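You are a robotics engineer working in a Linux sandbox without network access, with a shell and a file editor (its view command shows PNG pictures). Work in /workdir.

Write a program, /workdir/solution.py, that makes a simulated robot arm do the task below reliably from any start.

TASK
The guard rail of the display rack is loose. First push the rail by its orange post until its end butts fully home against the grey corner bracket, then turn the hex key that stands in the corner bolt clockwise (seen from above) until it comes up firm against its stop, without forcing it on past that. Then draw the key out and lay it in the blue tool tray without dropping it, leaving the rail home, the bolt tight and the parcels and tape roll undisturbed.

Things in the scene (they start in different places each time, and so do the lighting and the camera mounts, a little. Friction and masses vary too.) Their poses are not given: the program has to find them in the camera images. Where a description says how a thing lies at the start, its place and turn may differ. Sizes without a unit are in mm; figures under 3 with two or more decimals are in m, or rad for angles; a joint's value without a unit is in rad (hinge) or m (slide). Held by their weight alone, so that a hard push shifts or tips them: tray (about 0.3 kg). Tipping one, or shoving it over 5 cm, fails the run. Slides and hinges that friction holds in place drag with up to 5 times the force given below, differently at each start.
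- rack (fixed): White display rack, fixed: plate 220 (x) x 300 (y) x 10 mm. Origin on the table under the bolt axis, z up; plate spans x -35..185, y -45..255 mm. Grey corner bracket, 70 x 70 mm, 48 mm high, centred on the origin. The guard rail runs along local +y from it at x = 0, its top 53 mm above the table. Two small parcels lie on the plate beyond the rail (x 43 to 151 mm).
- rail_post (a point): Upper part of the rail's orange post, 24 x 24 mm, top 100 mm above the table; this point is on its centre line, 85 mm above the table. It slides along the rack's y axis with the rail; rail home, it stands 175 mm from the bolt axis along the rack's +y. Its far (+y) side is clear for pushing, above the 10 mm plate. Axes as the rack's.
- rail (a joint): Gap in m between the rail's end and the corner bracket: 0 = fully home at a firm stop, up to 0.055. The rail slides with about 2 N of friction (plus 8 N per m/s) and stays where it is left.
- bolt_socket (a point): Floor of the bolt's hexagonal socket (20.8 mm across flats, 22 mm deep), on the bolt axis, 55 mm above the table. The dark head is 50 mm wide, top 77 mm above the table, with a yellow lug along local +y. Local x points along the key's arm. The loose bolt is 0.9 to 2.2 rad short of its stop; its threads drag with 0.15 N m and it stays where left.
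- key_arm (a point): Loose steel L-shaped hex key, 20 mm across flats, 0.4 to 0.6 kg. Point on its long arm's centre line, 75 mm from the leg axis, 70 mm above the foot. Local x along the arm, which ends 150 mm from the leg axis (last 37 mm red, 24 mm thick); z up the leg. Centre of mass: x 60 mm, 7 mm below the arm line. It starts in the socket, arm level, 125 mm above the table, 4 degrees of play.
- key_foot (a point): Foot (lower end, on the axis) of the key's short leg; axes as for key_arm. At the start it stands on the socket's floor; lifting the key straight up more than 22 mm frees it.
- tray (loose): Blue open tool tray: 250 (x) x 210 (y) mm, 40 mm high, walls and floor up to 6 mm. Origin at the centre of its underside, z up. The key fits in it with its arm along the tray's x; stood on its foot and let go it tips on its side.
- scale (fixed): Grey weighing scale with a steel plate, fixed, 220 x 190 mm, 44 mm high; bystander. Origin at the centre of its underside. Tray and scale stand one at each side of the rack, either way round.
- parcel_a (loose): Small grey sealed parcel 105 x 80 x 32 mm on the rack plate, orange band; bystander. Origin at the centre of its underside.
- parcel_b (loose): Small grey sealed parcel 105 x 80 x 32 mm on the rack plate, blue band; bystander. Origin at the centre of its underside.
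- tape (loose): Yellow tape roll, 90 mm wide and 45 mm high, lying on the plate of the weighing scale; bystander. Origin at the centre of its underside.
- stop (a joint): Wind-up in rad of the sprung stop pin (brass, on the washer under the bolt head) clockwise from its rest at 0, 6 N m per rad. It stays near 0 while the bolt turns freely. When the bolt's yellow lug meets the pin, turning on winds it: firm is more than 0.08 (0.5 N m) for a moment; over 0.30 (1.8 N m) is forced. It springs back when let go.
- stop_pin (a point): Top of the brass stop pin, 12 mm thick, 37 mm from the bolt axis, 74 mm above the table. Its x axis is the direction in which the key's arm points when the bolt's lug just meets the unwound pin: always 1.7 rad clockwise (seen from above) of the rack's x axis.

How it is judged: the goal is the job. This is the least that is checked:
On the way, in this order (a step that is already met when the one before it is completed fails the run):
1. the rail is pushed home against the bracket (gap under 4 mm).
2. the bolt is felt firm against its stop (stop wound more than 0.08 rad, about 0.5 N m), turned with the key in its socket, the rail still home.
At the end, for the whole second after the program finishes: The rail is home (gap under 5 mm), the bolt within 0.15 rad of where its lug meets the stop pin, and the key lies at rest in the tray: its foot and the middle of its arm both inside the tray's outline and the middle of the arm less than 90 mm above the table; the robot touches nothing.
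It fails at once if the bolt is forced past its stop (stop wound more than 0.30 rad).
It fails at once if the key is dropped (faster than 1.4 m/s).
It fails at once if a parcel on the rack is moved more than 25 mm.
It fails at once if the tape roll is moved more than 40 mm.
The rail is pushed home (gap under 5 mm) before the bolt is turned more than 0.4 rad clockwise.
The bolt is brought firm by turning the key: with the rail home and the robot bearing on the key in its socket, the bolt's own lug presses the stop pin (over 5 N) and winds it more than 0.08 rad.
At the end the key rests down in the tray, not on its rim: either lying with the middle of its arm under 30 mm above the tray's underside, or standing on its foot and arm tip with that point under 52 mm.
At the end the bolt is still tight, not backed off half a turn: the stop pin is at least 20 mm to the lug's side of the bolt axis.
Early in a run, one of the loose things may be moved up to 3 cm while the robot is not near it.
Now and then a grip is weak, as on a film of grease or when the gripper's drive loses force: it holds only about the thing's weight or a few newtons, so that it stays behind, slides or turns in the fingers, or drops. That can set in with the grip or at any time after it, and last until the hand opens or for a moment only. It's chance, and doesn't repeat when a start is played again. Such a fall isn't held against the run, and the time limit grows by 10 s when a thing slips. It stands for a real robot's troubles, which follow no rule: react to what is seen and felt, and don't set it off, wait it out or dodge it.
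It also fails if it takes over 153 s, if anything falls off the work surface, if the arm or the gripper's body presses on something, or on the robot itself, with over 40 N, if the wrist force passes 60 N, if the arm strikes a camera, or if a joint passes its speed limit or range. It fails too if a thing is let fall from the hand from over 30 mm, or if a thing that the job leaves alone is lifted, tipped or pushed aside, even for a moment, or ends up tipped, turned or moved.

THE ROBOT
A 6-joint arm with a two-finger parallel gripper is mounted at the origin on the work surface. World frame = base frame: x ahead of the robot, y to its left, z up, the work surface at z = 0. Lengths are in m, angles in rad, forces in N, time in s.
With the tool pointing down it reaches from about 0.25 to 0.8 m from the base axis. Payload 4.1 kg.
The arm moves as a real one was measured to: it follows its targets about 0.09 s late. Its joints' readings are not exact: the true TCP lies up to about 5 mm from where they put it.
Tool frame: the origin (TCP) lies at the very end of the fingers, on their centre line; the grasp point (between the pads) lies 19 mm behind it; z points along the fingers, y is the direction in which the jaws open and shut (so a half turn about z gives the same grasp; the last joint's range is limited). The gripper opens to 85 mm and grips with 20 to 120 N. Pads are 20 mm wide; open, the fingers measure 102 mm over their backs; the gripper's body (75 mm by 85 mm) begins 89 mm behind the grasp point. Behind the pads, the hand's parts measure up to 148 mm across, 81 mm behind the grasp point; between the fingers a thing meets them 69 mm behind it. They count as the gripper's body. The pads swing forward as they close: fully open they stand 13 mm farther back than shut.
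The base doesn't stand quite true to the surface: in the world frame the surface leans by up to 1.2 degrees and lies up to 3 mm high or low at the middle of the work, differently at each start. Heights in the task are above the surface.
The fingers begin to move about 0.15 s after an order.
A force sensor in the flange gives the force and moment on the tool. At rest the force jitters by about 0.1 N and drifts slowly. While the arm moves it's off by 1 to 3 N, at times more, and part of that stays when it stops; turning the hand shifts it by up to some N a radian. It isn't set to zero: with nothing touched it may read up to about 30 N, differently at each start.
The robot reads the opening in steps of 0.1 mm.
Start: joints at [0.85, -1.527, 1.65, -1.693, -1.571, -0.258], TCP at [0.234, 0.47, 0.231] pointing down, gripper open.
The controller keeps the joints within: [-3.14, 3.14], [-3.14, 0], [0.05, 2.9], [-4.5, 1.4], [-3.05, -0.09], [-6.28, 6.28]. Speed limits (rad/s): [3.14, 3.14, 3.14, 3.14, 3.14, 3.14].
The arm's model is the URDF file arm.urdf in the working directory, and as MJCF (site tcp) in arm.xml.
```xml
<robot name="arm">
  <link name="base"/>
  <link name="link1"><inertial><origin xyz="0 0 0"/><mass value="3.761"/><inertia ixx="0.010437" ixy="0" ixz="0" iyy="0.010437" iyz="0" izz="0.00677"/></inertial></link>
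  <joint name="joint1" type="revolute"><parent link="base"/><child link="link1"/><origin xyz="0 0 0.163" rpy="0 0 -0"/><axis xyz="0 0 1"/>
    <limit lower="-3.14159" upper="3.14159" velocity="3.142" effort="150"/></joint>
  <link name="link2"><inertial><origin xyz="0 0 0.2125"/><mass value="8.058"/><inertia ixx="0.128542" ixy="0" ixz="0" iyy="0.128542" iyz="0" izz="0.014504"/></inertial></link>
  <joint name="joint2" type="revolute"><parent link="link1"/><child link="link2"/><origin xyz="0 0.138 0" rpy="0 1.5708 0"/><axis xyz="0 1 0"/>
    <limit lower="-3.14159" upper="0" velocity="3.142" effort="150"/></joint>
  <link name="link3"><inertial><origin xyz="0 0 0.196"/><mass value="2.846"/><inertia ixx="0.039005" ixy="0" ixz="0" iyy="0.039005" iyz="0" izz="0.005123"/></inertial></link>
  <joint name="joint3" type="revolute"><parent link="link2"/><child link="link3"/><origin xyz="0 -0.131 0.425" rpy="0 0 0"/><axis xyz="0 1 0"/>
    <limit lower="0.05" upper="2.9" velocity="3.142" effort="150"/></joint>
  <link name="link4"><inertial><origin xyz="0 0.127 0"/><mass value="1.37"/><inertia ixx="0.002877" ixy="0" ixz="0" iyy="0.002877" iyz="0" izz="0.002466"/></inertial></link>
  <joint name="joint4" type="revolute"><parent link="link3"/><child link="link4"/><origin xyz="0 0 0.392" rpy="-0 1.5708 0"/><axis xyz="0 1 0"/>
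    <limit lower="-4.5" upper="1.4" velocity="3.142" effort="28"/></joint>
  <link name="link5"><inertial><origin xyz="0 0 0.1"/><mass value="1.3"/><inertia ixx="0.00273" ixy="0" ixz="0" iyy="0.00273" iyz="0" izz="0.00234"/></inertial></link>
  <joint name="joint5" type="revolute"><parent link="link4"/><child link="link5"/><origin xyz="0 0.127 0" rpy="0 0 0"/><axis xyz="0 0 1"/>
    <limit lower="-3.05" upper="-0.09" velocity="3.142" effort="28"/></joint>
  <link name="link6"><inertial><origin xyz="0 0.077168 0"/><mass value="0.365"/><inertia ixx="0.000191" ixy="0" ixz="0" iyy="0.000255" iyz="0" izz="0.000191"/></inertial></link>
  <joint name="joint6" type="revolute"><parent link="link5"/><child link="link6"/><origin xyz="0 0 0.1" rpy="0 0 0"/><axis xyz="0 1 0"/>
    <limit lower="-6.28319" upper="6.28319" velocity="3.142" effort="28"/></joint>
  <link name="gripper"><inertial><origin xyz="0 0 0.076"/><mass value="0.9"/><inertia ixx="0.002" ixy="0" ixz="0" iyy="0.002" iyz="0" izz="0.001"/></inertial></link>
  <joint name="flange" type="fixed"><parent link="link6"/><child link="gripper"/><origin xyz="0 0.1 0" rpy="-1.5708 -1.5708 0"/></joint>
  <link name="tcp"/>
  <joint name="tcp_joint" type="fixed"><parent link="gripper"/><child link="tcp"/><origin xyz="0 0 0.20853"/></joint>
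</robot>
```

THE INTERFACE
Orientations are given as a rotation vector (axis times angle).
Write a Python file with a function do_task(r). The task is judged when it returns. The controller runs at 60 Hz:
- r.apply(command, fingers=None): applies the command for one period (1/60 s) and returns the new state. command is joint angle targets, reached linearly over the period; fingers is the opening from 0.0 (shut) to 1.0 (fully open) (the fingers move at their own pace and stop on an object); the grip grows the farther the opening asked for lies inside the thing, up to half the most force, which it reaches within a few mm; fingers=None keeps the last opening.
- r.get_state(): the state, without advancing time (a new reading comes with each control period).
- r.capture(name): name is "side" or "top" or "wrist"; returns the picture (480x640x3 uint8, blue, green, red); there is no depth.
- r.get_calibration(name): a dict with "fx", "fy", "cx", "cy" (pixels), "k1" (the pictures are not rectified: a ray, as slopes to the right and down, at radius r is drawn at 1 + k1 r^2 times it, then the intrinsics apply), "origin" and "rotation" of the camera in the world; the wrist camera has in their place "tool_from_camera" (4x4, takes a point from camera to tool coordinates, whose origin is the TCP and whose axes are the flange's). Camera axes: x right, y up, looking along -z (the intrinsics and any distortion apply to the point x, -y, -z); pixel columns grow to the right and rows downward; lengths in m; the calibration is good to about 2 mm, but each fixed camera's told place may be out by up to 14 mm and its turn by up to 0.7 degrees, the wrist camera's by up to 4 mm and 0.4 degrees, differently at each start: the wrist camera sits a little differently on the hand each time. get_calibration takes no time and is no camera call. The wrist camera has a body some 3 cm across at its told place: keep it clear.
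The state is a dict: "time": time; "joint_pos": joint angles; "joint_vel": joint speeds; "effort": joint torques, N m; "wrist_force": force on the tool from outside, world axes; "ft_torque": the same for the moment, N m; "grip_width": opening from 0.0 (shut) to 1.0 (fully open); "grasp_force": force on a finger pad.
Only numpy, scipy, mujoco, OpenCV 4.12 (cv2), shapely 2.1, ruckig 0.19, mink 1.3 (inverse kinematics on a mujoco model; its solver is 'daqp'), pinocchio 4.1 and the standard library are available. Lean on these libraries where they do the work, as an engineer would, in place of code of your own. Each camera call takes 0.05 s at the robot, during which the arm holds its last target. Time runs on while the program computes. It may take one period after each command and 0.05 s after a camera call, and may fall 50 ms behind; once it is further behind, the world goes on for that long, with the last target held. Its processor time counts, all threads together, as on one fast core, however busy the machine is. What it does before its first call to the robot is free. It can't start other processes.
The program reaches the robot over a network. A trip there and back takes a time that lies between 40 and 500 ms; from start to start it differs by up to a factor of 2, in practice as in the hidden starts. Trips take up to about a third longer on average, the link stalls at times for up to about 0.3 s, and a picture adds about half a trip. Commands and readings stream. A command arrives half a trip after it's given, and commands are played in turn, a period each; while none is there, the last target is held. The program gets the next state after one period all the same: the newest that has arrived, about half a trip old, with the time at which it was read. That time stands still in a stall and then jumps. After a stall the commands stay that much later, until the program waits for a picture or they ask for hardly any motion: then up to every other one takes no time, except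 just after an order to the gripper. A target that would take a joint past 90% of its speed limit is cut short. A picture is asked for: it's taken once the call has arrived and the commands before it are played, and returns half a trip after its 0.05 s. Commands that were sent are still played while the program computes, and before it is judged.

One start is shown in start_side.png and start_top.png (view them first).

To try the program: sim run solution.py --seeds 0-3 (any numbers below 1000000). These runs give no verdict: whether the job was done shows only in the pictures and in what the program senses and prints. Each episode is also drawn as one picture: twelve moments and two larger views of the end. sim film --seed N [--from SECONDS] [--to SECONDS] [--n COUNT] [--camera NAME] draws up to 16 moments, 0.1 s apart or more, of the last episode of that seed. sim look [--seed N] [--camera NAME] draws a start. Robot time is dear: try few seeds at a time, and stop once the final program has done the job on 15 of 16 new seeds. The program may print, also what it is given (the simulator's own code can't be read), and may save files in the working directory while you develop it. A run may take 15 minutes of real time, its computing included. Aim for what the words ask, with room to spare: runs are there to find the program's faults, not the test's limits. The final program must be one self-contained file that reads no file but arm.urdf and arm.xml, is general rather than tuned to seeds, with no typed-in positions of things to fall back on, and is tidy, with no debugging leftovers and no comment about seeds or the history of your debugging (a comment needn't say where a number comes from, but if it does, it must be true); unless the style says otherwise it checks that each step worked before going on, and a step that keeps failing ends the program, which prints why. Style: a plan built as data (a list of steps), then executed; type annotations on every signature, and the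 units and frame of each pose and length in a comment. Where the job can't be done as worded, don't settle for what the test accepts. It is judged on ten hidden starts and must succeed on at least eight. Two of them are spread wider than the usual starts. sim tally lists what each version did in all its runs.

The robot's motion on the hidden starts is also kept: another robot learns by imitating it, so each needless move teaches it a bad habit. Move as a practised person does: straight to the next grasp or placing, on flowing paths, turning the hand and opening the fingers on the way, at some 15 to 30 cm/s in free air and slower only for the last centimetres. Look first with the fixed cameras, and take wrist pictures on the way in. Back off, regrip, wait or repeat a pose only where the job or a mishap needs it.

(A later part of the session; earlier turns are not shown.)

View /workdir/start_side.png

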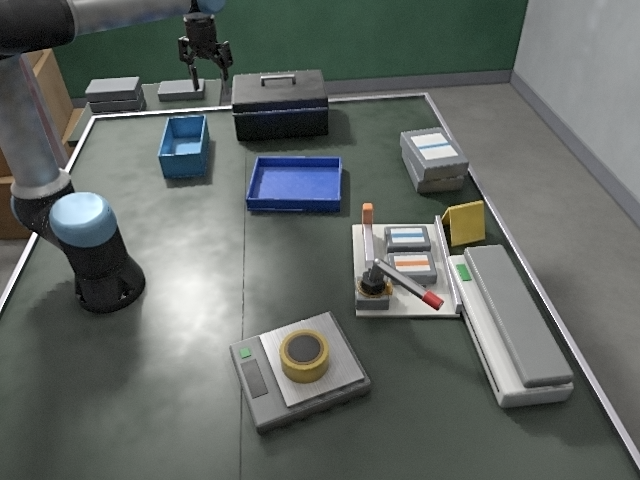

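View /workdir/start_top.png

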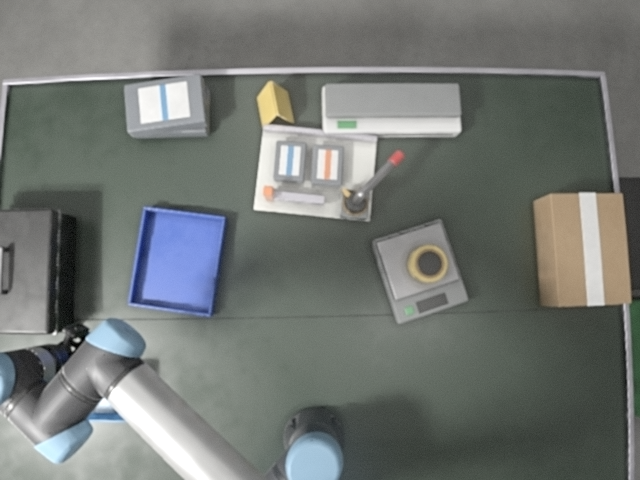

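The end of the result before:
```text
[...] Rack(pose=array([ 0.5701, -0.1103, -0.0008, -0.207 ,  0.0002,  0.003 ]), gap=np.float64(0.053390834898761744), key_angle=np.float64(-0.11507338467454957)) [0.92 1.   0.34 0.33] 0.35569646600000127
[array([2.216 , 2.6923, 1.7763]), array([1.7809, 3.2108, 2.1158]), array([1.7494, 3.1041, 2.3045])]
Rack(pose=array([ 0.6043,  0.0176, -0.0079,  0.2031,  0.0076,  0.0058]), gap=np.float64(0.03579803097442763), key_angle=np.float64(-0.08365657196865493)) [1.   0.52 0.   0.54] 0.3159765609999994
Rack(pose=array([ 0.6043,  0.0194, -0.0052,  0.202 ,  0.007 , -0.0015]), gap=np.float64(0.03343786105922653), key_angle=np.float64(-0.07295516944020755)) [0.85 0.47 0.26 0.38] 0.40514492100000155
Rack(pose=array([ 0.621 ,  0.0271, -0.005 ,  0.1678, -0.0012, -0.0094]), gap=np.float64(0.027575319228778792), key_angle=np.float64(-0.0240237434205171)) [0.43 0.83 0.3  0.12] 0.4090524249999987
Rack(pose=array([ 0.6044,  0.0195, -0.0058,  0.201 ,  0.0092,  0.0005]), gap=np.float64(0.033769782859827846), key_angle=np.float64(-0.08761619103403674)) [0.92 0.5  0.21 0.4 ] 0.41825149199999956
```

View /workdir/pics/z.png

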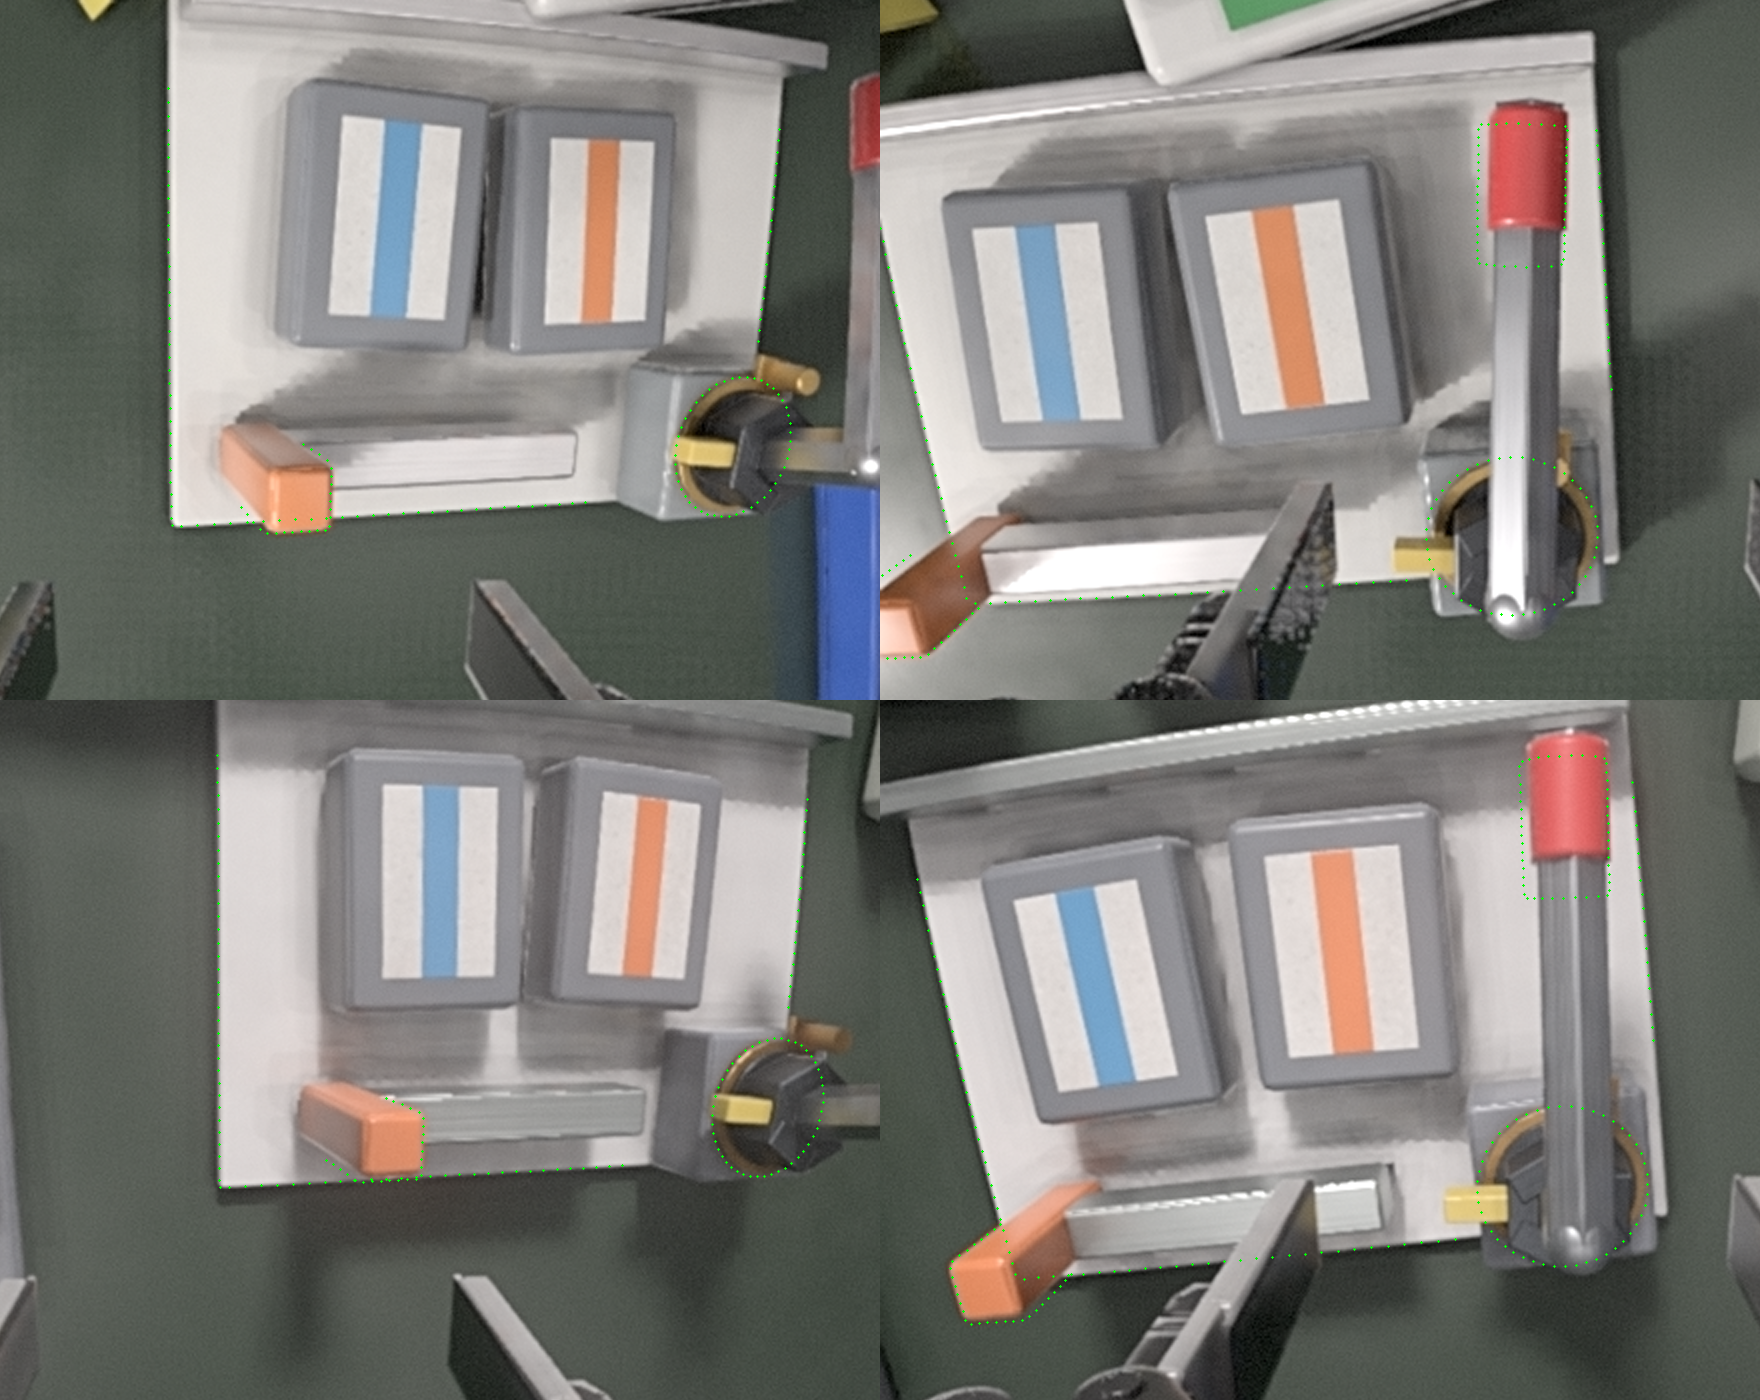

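```bash
cd /workdir; sed -i '/^from __future__/d' p1_head.py; cat > t.py <<'E'
exec(open('dev.py').read())
for f,i in(('578',0),('595',1)):
    e=pickle.load(open(f'data/e1_{f}.pkl','rb'));d=pickle.load(open(f'data/s{i}.pkl','rb'));r0=find_rack(topview(d['top'],d['ctop']))
    sh=wrist_camera_shift(e['sh'][0][0],e['c'])
    V=[View(im,e['c'],fk(q)@frame(*sh)@e['c']['tool_from_camera']) for im,q,g in e['sh']]
    r,m=fit_rack(V[1],r0,(.015,.005,.03,.012,.008,.04),40)
    A=np.zeros((3,3));b=np.zeros(3)
    for v in V[1:3]:
        p=v.on_level(v.blobs('red',25,50)[0].mean(0),0);o=v.camera[:3,3];u=(p-o)/np.linalg.norm(p-o);Q=np.eye(3)-np.outer(u,u);A+=Q;b+=Q@o
    p=moved(np.linalg.inv(frame(*r.pose)),np.linalg.solve(A,b));print(p,np.hypot(*p[:2]))
    for z in(.125,p[2]):
        P=moved(np.linalg.inv(frame(*r.pose)@frame(yaw=np.arctan2(p[1],p[0]))),V[1].on_level(V[1].blobs('red',40,50)[0],z+r.pose[2]));print(P.min(0),P.max(0))
for i in (6,15,17):
    d=pickle.load(open(f'data/s{i}.pkl','rb'));c=d['cwrist']
    view = View(d['wrist'], c, c["tool_from_camera"])
    pads = [Part(pad_corners(side, FULL_OPENING), lambda shift: frame(*-shift), "light",
                 lambda points: points[:, 2] > -PAD_SETBACK - 0.8 * PAD_LENGTH, either_way=True) for side in (1, -1)]
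    s,m=fit_outlines(view, pads, np.zeros(3), np.full(3, 0.003), 16);print(s,m)
    cv2.imwrite(f'pics/z{i}.png',draw(d['wrist'],view,pads,s,3)[800:1250,400:1600])
cv2.imwrite('pics/z.png',np.vstack([cv2.imread(f'pics/z{i}.png') for i in (6,15,17)]))
E
python t.py
```

View /workdir/pics/z.png

```text
[ 0.1388 -0.0149  0.0996] 0.13958952512865824
[ 0.1237 -0.0102  0.1257] [0.1572 0.0113 0.126 ]
[ 0.1215 -0.0119  0.1004] [0.1585 0.0118 0.1006]
[ 0.1419 -0.0129  0.1032] 0.1424584664528045
[ 0.1249 -0.0095  0.1258] [0.1583 0.0127 0.1261]
[ 0.1246 -0.0118  0.104 ] [0.1609 0.0123 0.1043]
[ 0.0049 -0.0042 -0.0037] [0.8857142857142857, 0.3235294117647059]
[ 0.0038  0.0008 -0.0049] [0.9705882352941176, 0.35294117647058826]
[ 0.0022 -0.0023 -0.0036] [0.8857142857142857, 0.3333333333333333]
```

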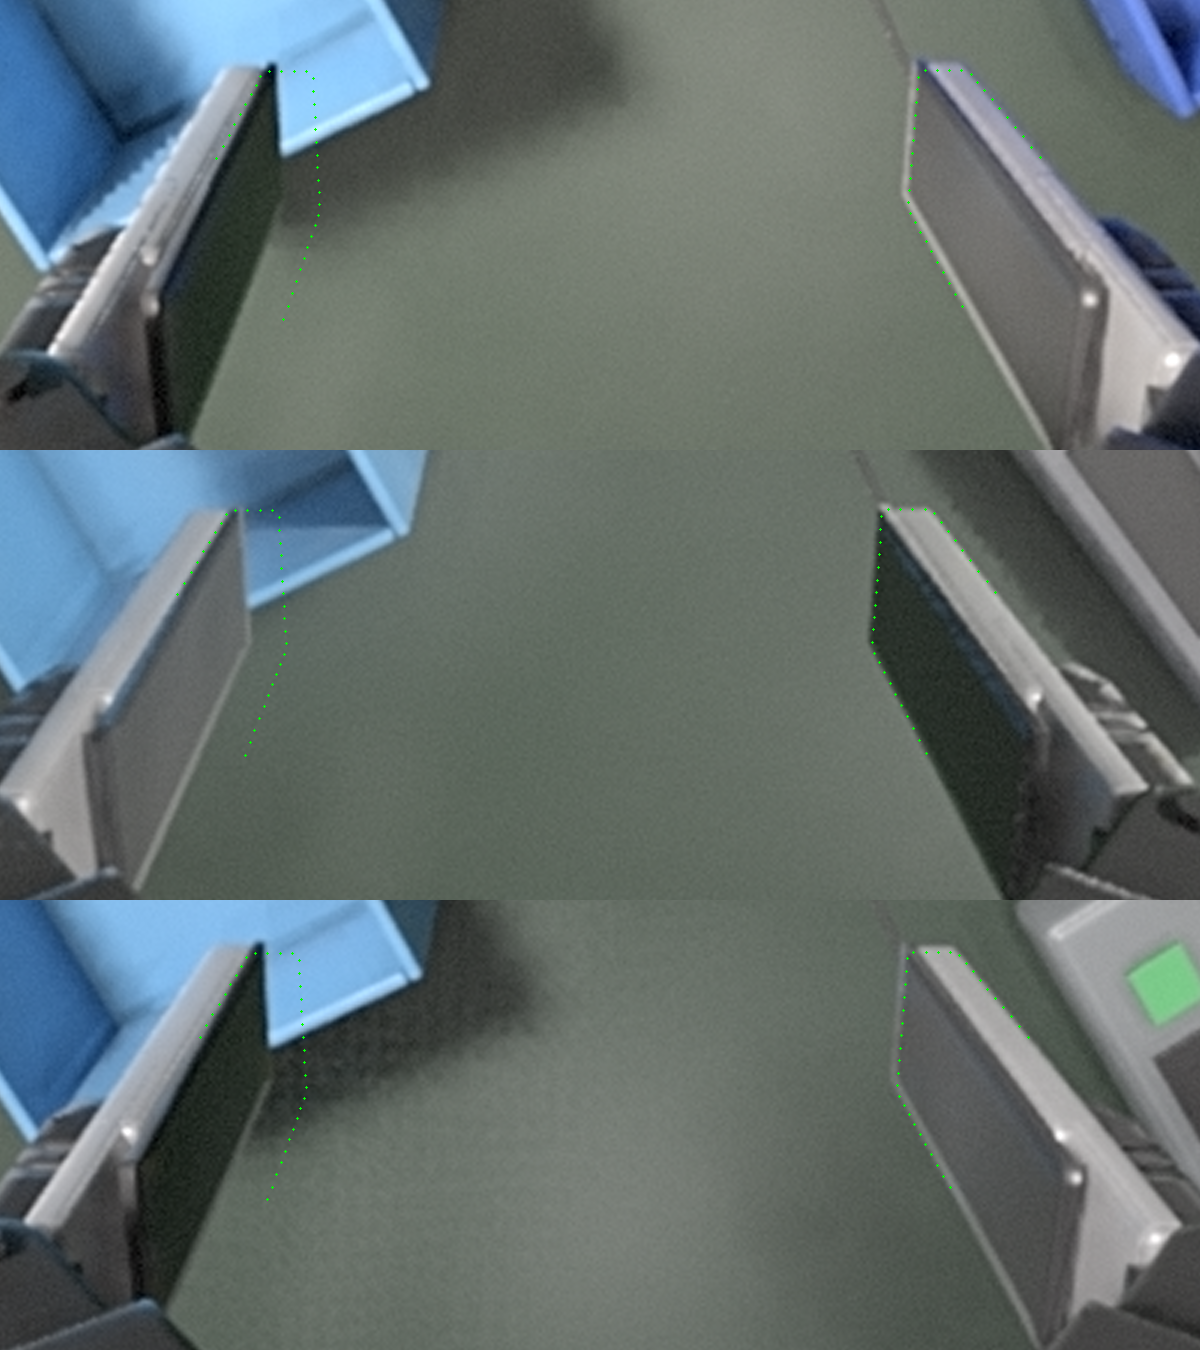

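```bash
cd /workdir; python - <<'E'
s=open('p2_vis.py').read()
a=s.index('    pads = [Part(pad_corners');b=s.index('@dataclass(frozen=True)\nclass Rack')
s=s[:a]+'''    pads = [Part(pad_corners(side, FULL_OPENING), lambda shift: frame(*-shift), "light",
                 lambda points: points[:, 2] > -PAD_SETBACK - 0.8 * PAD_LENGTH, either_way=True)
            for side in (1, -1)]
    fits = [fit_outlines(view, pads, np.array([0, 0, depth]), np.full(3, 0.003), 16)
            for depth in (-0.002, 0.002)]
    shift, matched = max(fits, key=lambda fit: min(fit[1]))
    return shift if min(matched) > 0.55 and np.linalg.norm(shift) < 0.007 else np.zeros(3)


'''+s[b:]
s=s.replace("(side * opening / 2, side * (opening / 2 + PAD_THICKNESS))","(side * (opening / 2 + 0.0005), side * (opening / 2 + PAD_THICKNESS))")
s=s.replace("    key_angle: float  # rad, heading of the key's arm in the rack frame\n","    key_angle: float  # rad, heading of the key's arm in the rack frame\n    key_sag: float = 0.15  # rad, by which the key's weight tips it in the socket, arm downwards\n")
s=s.replace("guess.key_angle, 0.02]","guess.key_angle, guess.key_sag]").replace("angle, 0.015])","angle, 0.05])").replace("Rack(params[:6], params[6], params[7])","Rack(params[:6], *params[6:])")
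s=s.replace("sleeve = view.on_level(red.mean(0), KEY_HEIGHT)","sleeve = view.on_level(red.mean(0), sagged[2])").replace("sleeve - np.mean(SLEEVE_X) * arms","sleeve - sagged[0] * arms")
s=s.replace("    best_score, best = 0.0, None","    sagged = moved(key_in_socket(0, Rack.key_sag), [np.mean(SLEEVE_X), 0, 0])\n    best_score, best = 0.0, None")
s=s.replace('''    Part(SLEEVE + [0, 0, KEY_LEG],
         lambda p: frame(*p[:6]) @ frame(0, 0, KEY_HEIGHT - KEY_LEG, p[7], p[8]), "red"),''','''    Part(SLEEVE, lambda p: frame(*p[:6]) @ key_in_socket(p[7], p[8]), "red"),''')
s=s.replace('''SLEEVE = np.vstack''','''def key_in_socket(angle: float, sag: float) -> Array:
    """The key's frame within the rack's, for its heading and its sag about the foot (rad)."""
    return frame(0, 0, KEY_HEIGHT - KEY_LEG, angle, sag) @ frame(z=KEY_LEG)


SLEEVE = np.vstack''')
s=s.replace("(-POST_HALF, POST_HALF), (-POST_HALF, POST_HALF), (0.05, POST_TOP - 0.001))","(-POST_HALF, POST_HALF), (-POST_HALF, POST_HALF), (0.05, POST_TOP - 0.001)) * [0.94, 0.94, 1]")
open('p2_vis.py','w').write(s)
s=open('p1_head.py').read()
s=s.replace("0.0107, 0.007, 0.0375","0.0107, 0.0075, 0.0375")
open('p1_head.py','w').write(s)
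E
cat > p3_arm.py <<'E'

# ------------------------------------------------------------------------------------ motion

RATE = 60  # Hz
TURN_RATE = 1.2  # rad/s, the most at which the hand turns


@dataclass(frozen=True)
class Leg:
    """A straight stretch of a path."""
    pose: Array  # hand pose at its end, world frame
    speed: float  # m/s of the TCP
    opening: float | None = None  # m, asked of the fingers as the stretch begins


class Arm:
    """The robot, moved by hand poses."""

    def __init__(self, robot: Any) -> None:
        self.model = mujoco.MjModel.from_xml_path("arm.xml")
        self.data = mujoco.MjData(self.model)
        self.robot = robot
        self.states = deque([robot.get_state()], maxlen=RATE)
        self.joints = np.array(self.state["joint_pos"])  # the last target
        self.pose = pose_of(self.tool(self.joints) @ FINGERS_DOWN)  # the last target, world frame
        self.opening = FULL_OPENING  # m, the last order
        self.zero = np.zeros(6)  # what the force sensor reads with nothing touched
        self.camera_shift: Array | None = None  # m, tool frame

    @property
    def state(self) -> dict[str, Any]:
        return self.states[-1]

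    @property
    def width(self) -> float:
        """The measured opening (m)."""
        return self.state["grip_width"] * FULL_OPENING

    def tool(self, joints: Array) -> Array:
        """The tool's frame at the joint angles (rad)."""
        self.data.qpos[:] = joints
        mujoco.mj_kinematics(self.model, self.data)
        matrix = np.eye(4)
        matrix[:3, :3], matrix[:3, 3] = self.data.site_xmat[0].reshape(3, 3), self.data.site_xpos[0]
        return matrix

    def hand(self) -> Array:
        """The frame of the measured hand pose, as old as the latest force reading."""
        return self.tool(self.state["joint_pos"]) @ FINGERS_DOWN

    def wrench(self, count: int = 3) -> Array:
        """Force (N) and moment (N m) at the flange since zeroing, world axes, over count readings."""
        recent = list(self.states)[-count:]
        return np.mean([np.r_[s["wrist_force"], s["ft_torque"]] for s in recent], 0) - self.zero

    def tare(self) -> None:
        self.zero = self.zero + self.wrench(6)

    def command(self, pose: Array) -> None:
        """Send one period's target: a hand pose, world frame."""
        target, joints, jacobian = frame(*pose) @ FINGERS_DOWN, self.joints.copy(), np.zeros((6, 6))
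        for _ in range(2):
            tool = self.tool(joints)
            turn = Rotation.from_matrix(target[:3, :3] @ tool[:3, :3].T).as_rotvec()
            mujoco.mj_comPos(self.model, self.data)
            mujoco.mj_jacSite(self.model, self.data, jacobian[:3], jacobian[3:], 0)
            joints += np.linalg.solve(jacobian, np.r_[target[:3, 3] - tool[:3, 3], turn])
        low, high = self.model.jnt_range.T
        if np.any(joints < low) or np.any(joints > high) or np.abs(joints - self.joints).max() > 2.7 / RATE:
            raise StepFailed("the path leaves the arm's reach")
        self.joints, self.pose = joints, np.array(pose)
        self.states.append(self.robot.apply(joints, self.opening / FULL_OPENING))

    def hold(self, seconds: float, until: Callable[[], bool] = lambda: False) -> bool:
        """Stay still for a time (s), or until the condition holds; returns whether it did."""
        for _ in range(round(seconds * RATE)):
            self.command(self.pose)
            if until():
                return True
        return False

    def follow(self, legs: Sequence[Leg], until: Callable[[], bool] = lambda: False,
               blend: float = 0.4) -> bool:
        """Run through the legs, corners and changes of speed rounded over blend (s).

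        Stops early, and returns True, once the condition holds.
        """
        poses = np.array([self.pose] + [leg.pose for leg in legs])
        changes = np.diff(poses, axis=0)
        seconds = np.maximum(np.linalg.norm(changes[:, :3], axis=1) / [leg.speed for leg in legs],
                             np.linalg.norm(changes[:, 3:], axis=1) / TURN_RATE)
        ends = np.r_[0, np.cumsum(seconds + 1e-6)]
        window = np.hanning(round(blend * RATE) + 2)[1:-1, None]
        times = np.arange(1 - len(window), np.ceil(ends[-1] * RATE) + len(window)) / RATE
        path = np.column_stack([np.interp(times, ends, column) for column in poses.T])
        for tick, pose in enumerate(convolve(path, window / window.sum(), "valid", "direct")):
            leg = legs[min(np.searchsorted(ends, tick / RATE - blend / 2, "right") - 1, len(legs) - 1)
                       if tick / RATE > blend / 2 else 0]
            if leg.opening is not None:
                self.opening = leg.opening
            self.command(pose)
            if until():
                return True
        return False

    def top_view(self) -> View:
        image, calibration = self.robot.capture("top"), self.robot.get_calibration("top")
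        camera = frame(*calibration["origin"])
        camera[:3, :3] = Rotation.from_rotvec(calibration["rotation"]).as_matrix()
        return View(image, calibration, camera)

    def wrist_view(self) -> View:
        """A wrist picture from where the last path ended. The first one needs the fingers fully open."""
        self.hold(0.12)
        image, calibration = self.robot.capture("wrist"), self.robot.get_calibration("wrist")
        if self.camera_shift is None:
            self.camera_shift = wrist_camera_shift(image, calibration)
        self.hold(0.1)
        mount = frame(*self.camera_shift) @ np.asarray(calibration["tool_from_camera"])
        view = View(image, calibration, mount)
        for side in (1, -1):
            pad = pad_corners(side, self.width)
            finger = np.vstack([pad, pad + [0.012, side * 0.02, -0.04]])
            cv2.fillConvexPoly(view.hidden, cv2.convexHull(view.project(finger).astype(np.int32)), 1)
        view.hidden[round(view.project(np.array([0.012, 0, -0.06]))[1]):] = 1
        view.hidden = cv2.dilate(view.hidden, np.ones((9, 9)))
        view.camera = self.tool(self.state["joint_pos"]) @ mount
        return view

E
cat > logw.py <<'E'

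import pickle as _p, time as _t
class _Log:
    def __init__(s,r): s.r=r;s.log=[];s.shots=[]
    def get_state(s): return s.r.get_state()
    def get_calibration(s,n): return s.r.get_calibration(n)
    def capture(s,n):
        im=s.r.capture(n);s.shots.append((n,im,len(s.log),s.r.get_calibration(n)));return im
    def apply(s,q,f=None):
        st=s.r.apply(q,f);s.log.append(dict(st,cmd=np.array(q),f=f));return st
_do=do_task
def do_task(r):
    L=_Log(r)
    try:_do(L)
    finally:
        tag='%04d'%(int(abs(L.shots[0][3]['origin'][0])*1e6)%10000);print('tag',tag)
        _p.dump(dict(log=L.log,shots=L.shots),open(f'data/r{tag}.pkl','wb'))
E
cat > e2.py <<'E'
def do_task(r):
    np.set_printoptions(precision=4,suppress=True)
    a=Arm(r);rack=find_rack(a.top_view());print(rack)
    a.follow([Leg(rack.at(0.01,.25,.21,0,0,-.25),.28)],blend=.6)
    rack,m=fit_rack(a.wrist_view(),rack,(.015,.005,.03,.012,.008,.04),40);print(rack,m,a.camera_shift)
    y=POST_HOME_Y+POST_HALF+PAD_THICKNESS
    P=lambda yy,z=.078:rack.at(0,yy,z,0,0,-.25)
    a.follow([Leg(P(y+rack.gap+.02,.12),.15,0),Leg(P(y+rack.gap+.012),.12)]);a.hold(.4);a.tare()
    n=frame(*rack.pose)[:3,1]
    a.follow([Leg(P(y+.006),.04),Leg(P(y-.012),.003)],lambda:a.wrench()[:3]@n>22)
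    print('home',moved(np.linalg.inv(frame(*rack.pose)),a.hand()[:3,3])[1]-y)
    a.hold(.4)
    G=lambda ang,sag,up=0,hp=0:pose_of(frame(*rack.pose)@key_in_socket(ang,sag)@frame(KEY_BALANCE_X,0,-.012+up,0,hp))
    sag=rack.key_sag
    a.follow([Leg(P(y+.012),.05),Leg(P(y+.012,.14),.2,.05),Leg(rack.at(0,y-.04,.18,0,0,-.15),.25),Leg(G(rack.key_angle,sag,.075,-sag),.25)])
    rack,m=fit_rack(a.wrist_view(),Rack(rack.pose,0,rack.key_angle,sag),(.004,.004,.01,.008,.004,.04),12);print(rack,m)
    sag=rack.key_sag;k=rack.key_angle
    a.follow([Leg(G(k,sag,0,-sag),.1)]);a.hold(.4);a.tare();a.opening=.012;a.hold(1.2);print(a.width,a.state['grasp_force'],a.wrench())
    big=lambda:np.linalg.norm(a.wrench()[:3])>35
    a.follow([Leg(G(k,0,0.002,-sag),.02)],big);a.hold(.6);print(a.wrench())
    def tq():
        w=a.wrench();p=moved(a.hand(),[0,0,.2085])-rack.pose[:3];return w[5]+np.cross(p,w[:3])[2]
    legs=[Leg(G(t,0,.002,-sag),.04 if t>-1.55 else .008) for t in np.arange(k-.02,-2.05,-.02)]
    a.follow(legs,lambda:big() or tq()>1.5);a.hold(.6);print(tq(),a.wrench())
    k=a.pose[3]-rack.pose[3]
    a.follow([Leg(G(t,0,.002,-sag),.015) for t in np.linspace(k,-1.7,10)],big);a.hold(.6);print(tq(),a.wrench())
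    a.follow([Leg(G(-1.7,0,.04,-sag),.025)],big);a.hold(.6);print(tq(),a.wrench());a.wrist_view()
E
cat > mk.sh <<'E'
#!/bin/bash
cat p1_head.py p2_vis.py p3_arm.py $1 logw.py > _$1
E
cat > t.py <<'E'
exec(open('dev.py').read())
S=np.array([wrist_camera_shift(d['wrist'],d['cwrist'])*1000 for d in (pickle.load(open(f'data/s{i}.pkl','rb')) for i in range(18))]);print(S.round(1).T,S.mean(0))
E
python t.py; ./mk.sh e2.py; sim run _e2.py --seeds 0-1
```

```text
[[ 2.8  2.8  0.7 -1.8  3.9  0.1  0.6  1.7  1.2  1.1  3.1  4.1 -0.   0.   2.9  0.6  3.5 -1.6]
 [-1.   2.6  0.3 -0.7 -0.4  0.2 -1.2  1.4  1.4 -1.6  2.8 -1.1  0.4  0.  -0.8  4.   0.6  0.5]
 [ 1.7 -0.3  1.8 -0.8 -0.5 -2.8  4.5  1.6  0.6  0.7 -1.  -0.9  2.1  0.   0.7  3.   1.8  4.1]] [1.4165 0.4196 0.8952]
seed 0: ran (34.18 s, 0.37 s of it while the program computed)
  peaks (forces smoothed over 0.04 s; joint_speed as a share of its limit): {'wrist_N': 28.23, 'joint_speed': 0.21}
  printed:
    Rack(pose=array([ 0.5748, -0.1148,  0.0004, -0.2234, -0.    ,  0.0001]), gap=np.float64(0.04936276930815827), key_angle=np.float64(-0.09307745588951703), key_sag=np.float64(0.15007454564223746))
    Rack(pose=array([ 0.5686, -0.1108, -0.0038, -0.2062,  0.0034,  0.0052]), gap=np.float64(0.0482688481499091), key_angle=np.float64(-0.08211514688652921), key_sag=np.float64(0.1591355902592375)) [0.9518072289156626, 0.9583333333333334, 0.6388888888888888, 0.4375] [ 0.0028 -0.0012  0.0023]
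    home -0.004191110671396436
    Rack(pose=array([ 0.5681, -0.1102, -0.0016, -0.2063,  0.0024,  0.013 ]), gap=np.float64(3.717597277227578e-21), key_angle=np.float64(-0.09196236771357692), key_sag=np.float64(0.15155161141483683)) [1.0, 0.0, 0.72, 0.6521739130434783]
    0.016253512880562062 61.55364060192369 [-0.6557 -2.0121  2.7815 -0.741   0.2555  0.0854]
    [ 5.7883 -3.1919 -5.8335 -1.1652 -1.4247  0.0165]
    0.8337726373831316 [  0.088  -14.7294  -8.0442  -2.8464  -2.7683   0.5738]
    -0.01037624096537846 [ -1.7049 -11.7987  -5.5178  -1.5878  -1.482   -0.0676]
    -0.0893010205600221 [-6.2634 -5.2908 -5.4036  0.5458  0.0426  0.0583]
    tag 0568
seed 1: ran (34.94 s, 0.17 s of it while the program computed)
  peaks (forces smoothed over 0.04 s; joint_speed as a share of its limit): {'wrist_N': 32.08, 'joint_speed': 0.21}
  printed:
    Rack(pose=array([ 0.5932,  0.0336,  0.0002,  0.197 , -0.    ,  0.0001]), gap=np.float64(0.03350155688795632), key_angle=np.float64(-0.08183324592396096), key_sag=np.float64(0.14985762083837756))
    Rack(pose=array([ 0.6015,  0.0201, -0.0063,  0.2026,  0.0141,  0.0038]), gap=np.float64(0.03501596982536161), key_angle=np.float64(-0.08326751296581816), key_sag=np.float64(0.1610662973317745)) [0.9879518072289156, 0.7083333333333334, 0.6470588235294118, 0.5625] [0. 0. 0.]
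    home -0.00477607606878061
    Rack(pose=array([ 0.6006,  0.0215, -0.0045,  0.201 ,  0.0149,  0.0075]), gap=np.float64(-6.291930578777336e-22), key_angle=np.float64(-0.08484656110950271), key_sag=np.float64(0.20495381333660065)) [1.0, 0.0, 0.7708333333333334, 0.6]
    0.016596896955503513 62.19284828386626 [ 0.84   -3.0495  1.4997 -1.2687 -0.2243  0.2339]
    [ 8.639  -2.6548 -7.7216 -1.1399 -2.5164 -0.0422]
    1.207743884550674 [ 18.8315   3.5442 -11.1823  -0.564   -6.9288   0.852 ]
    0.3069007437370297 [10.1095  3.7512 -5.5906 -0.1657 -4.2864  0.0873]
    0.054690565302874375 [-2.1938  6.659  -6.5418  0.7394 -0.0268  0.0499]
    tag 4108
seed 0 drawn, picture: /workdir/pics/film_22_0.png
seed 1 drawn, picture: /workdir/pics/film_22_1.png
2 run
```

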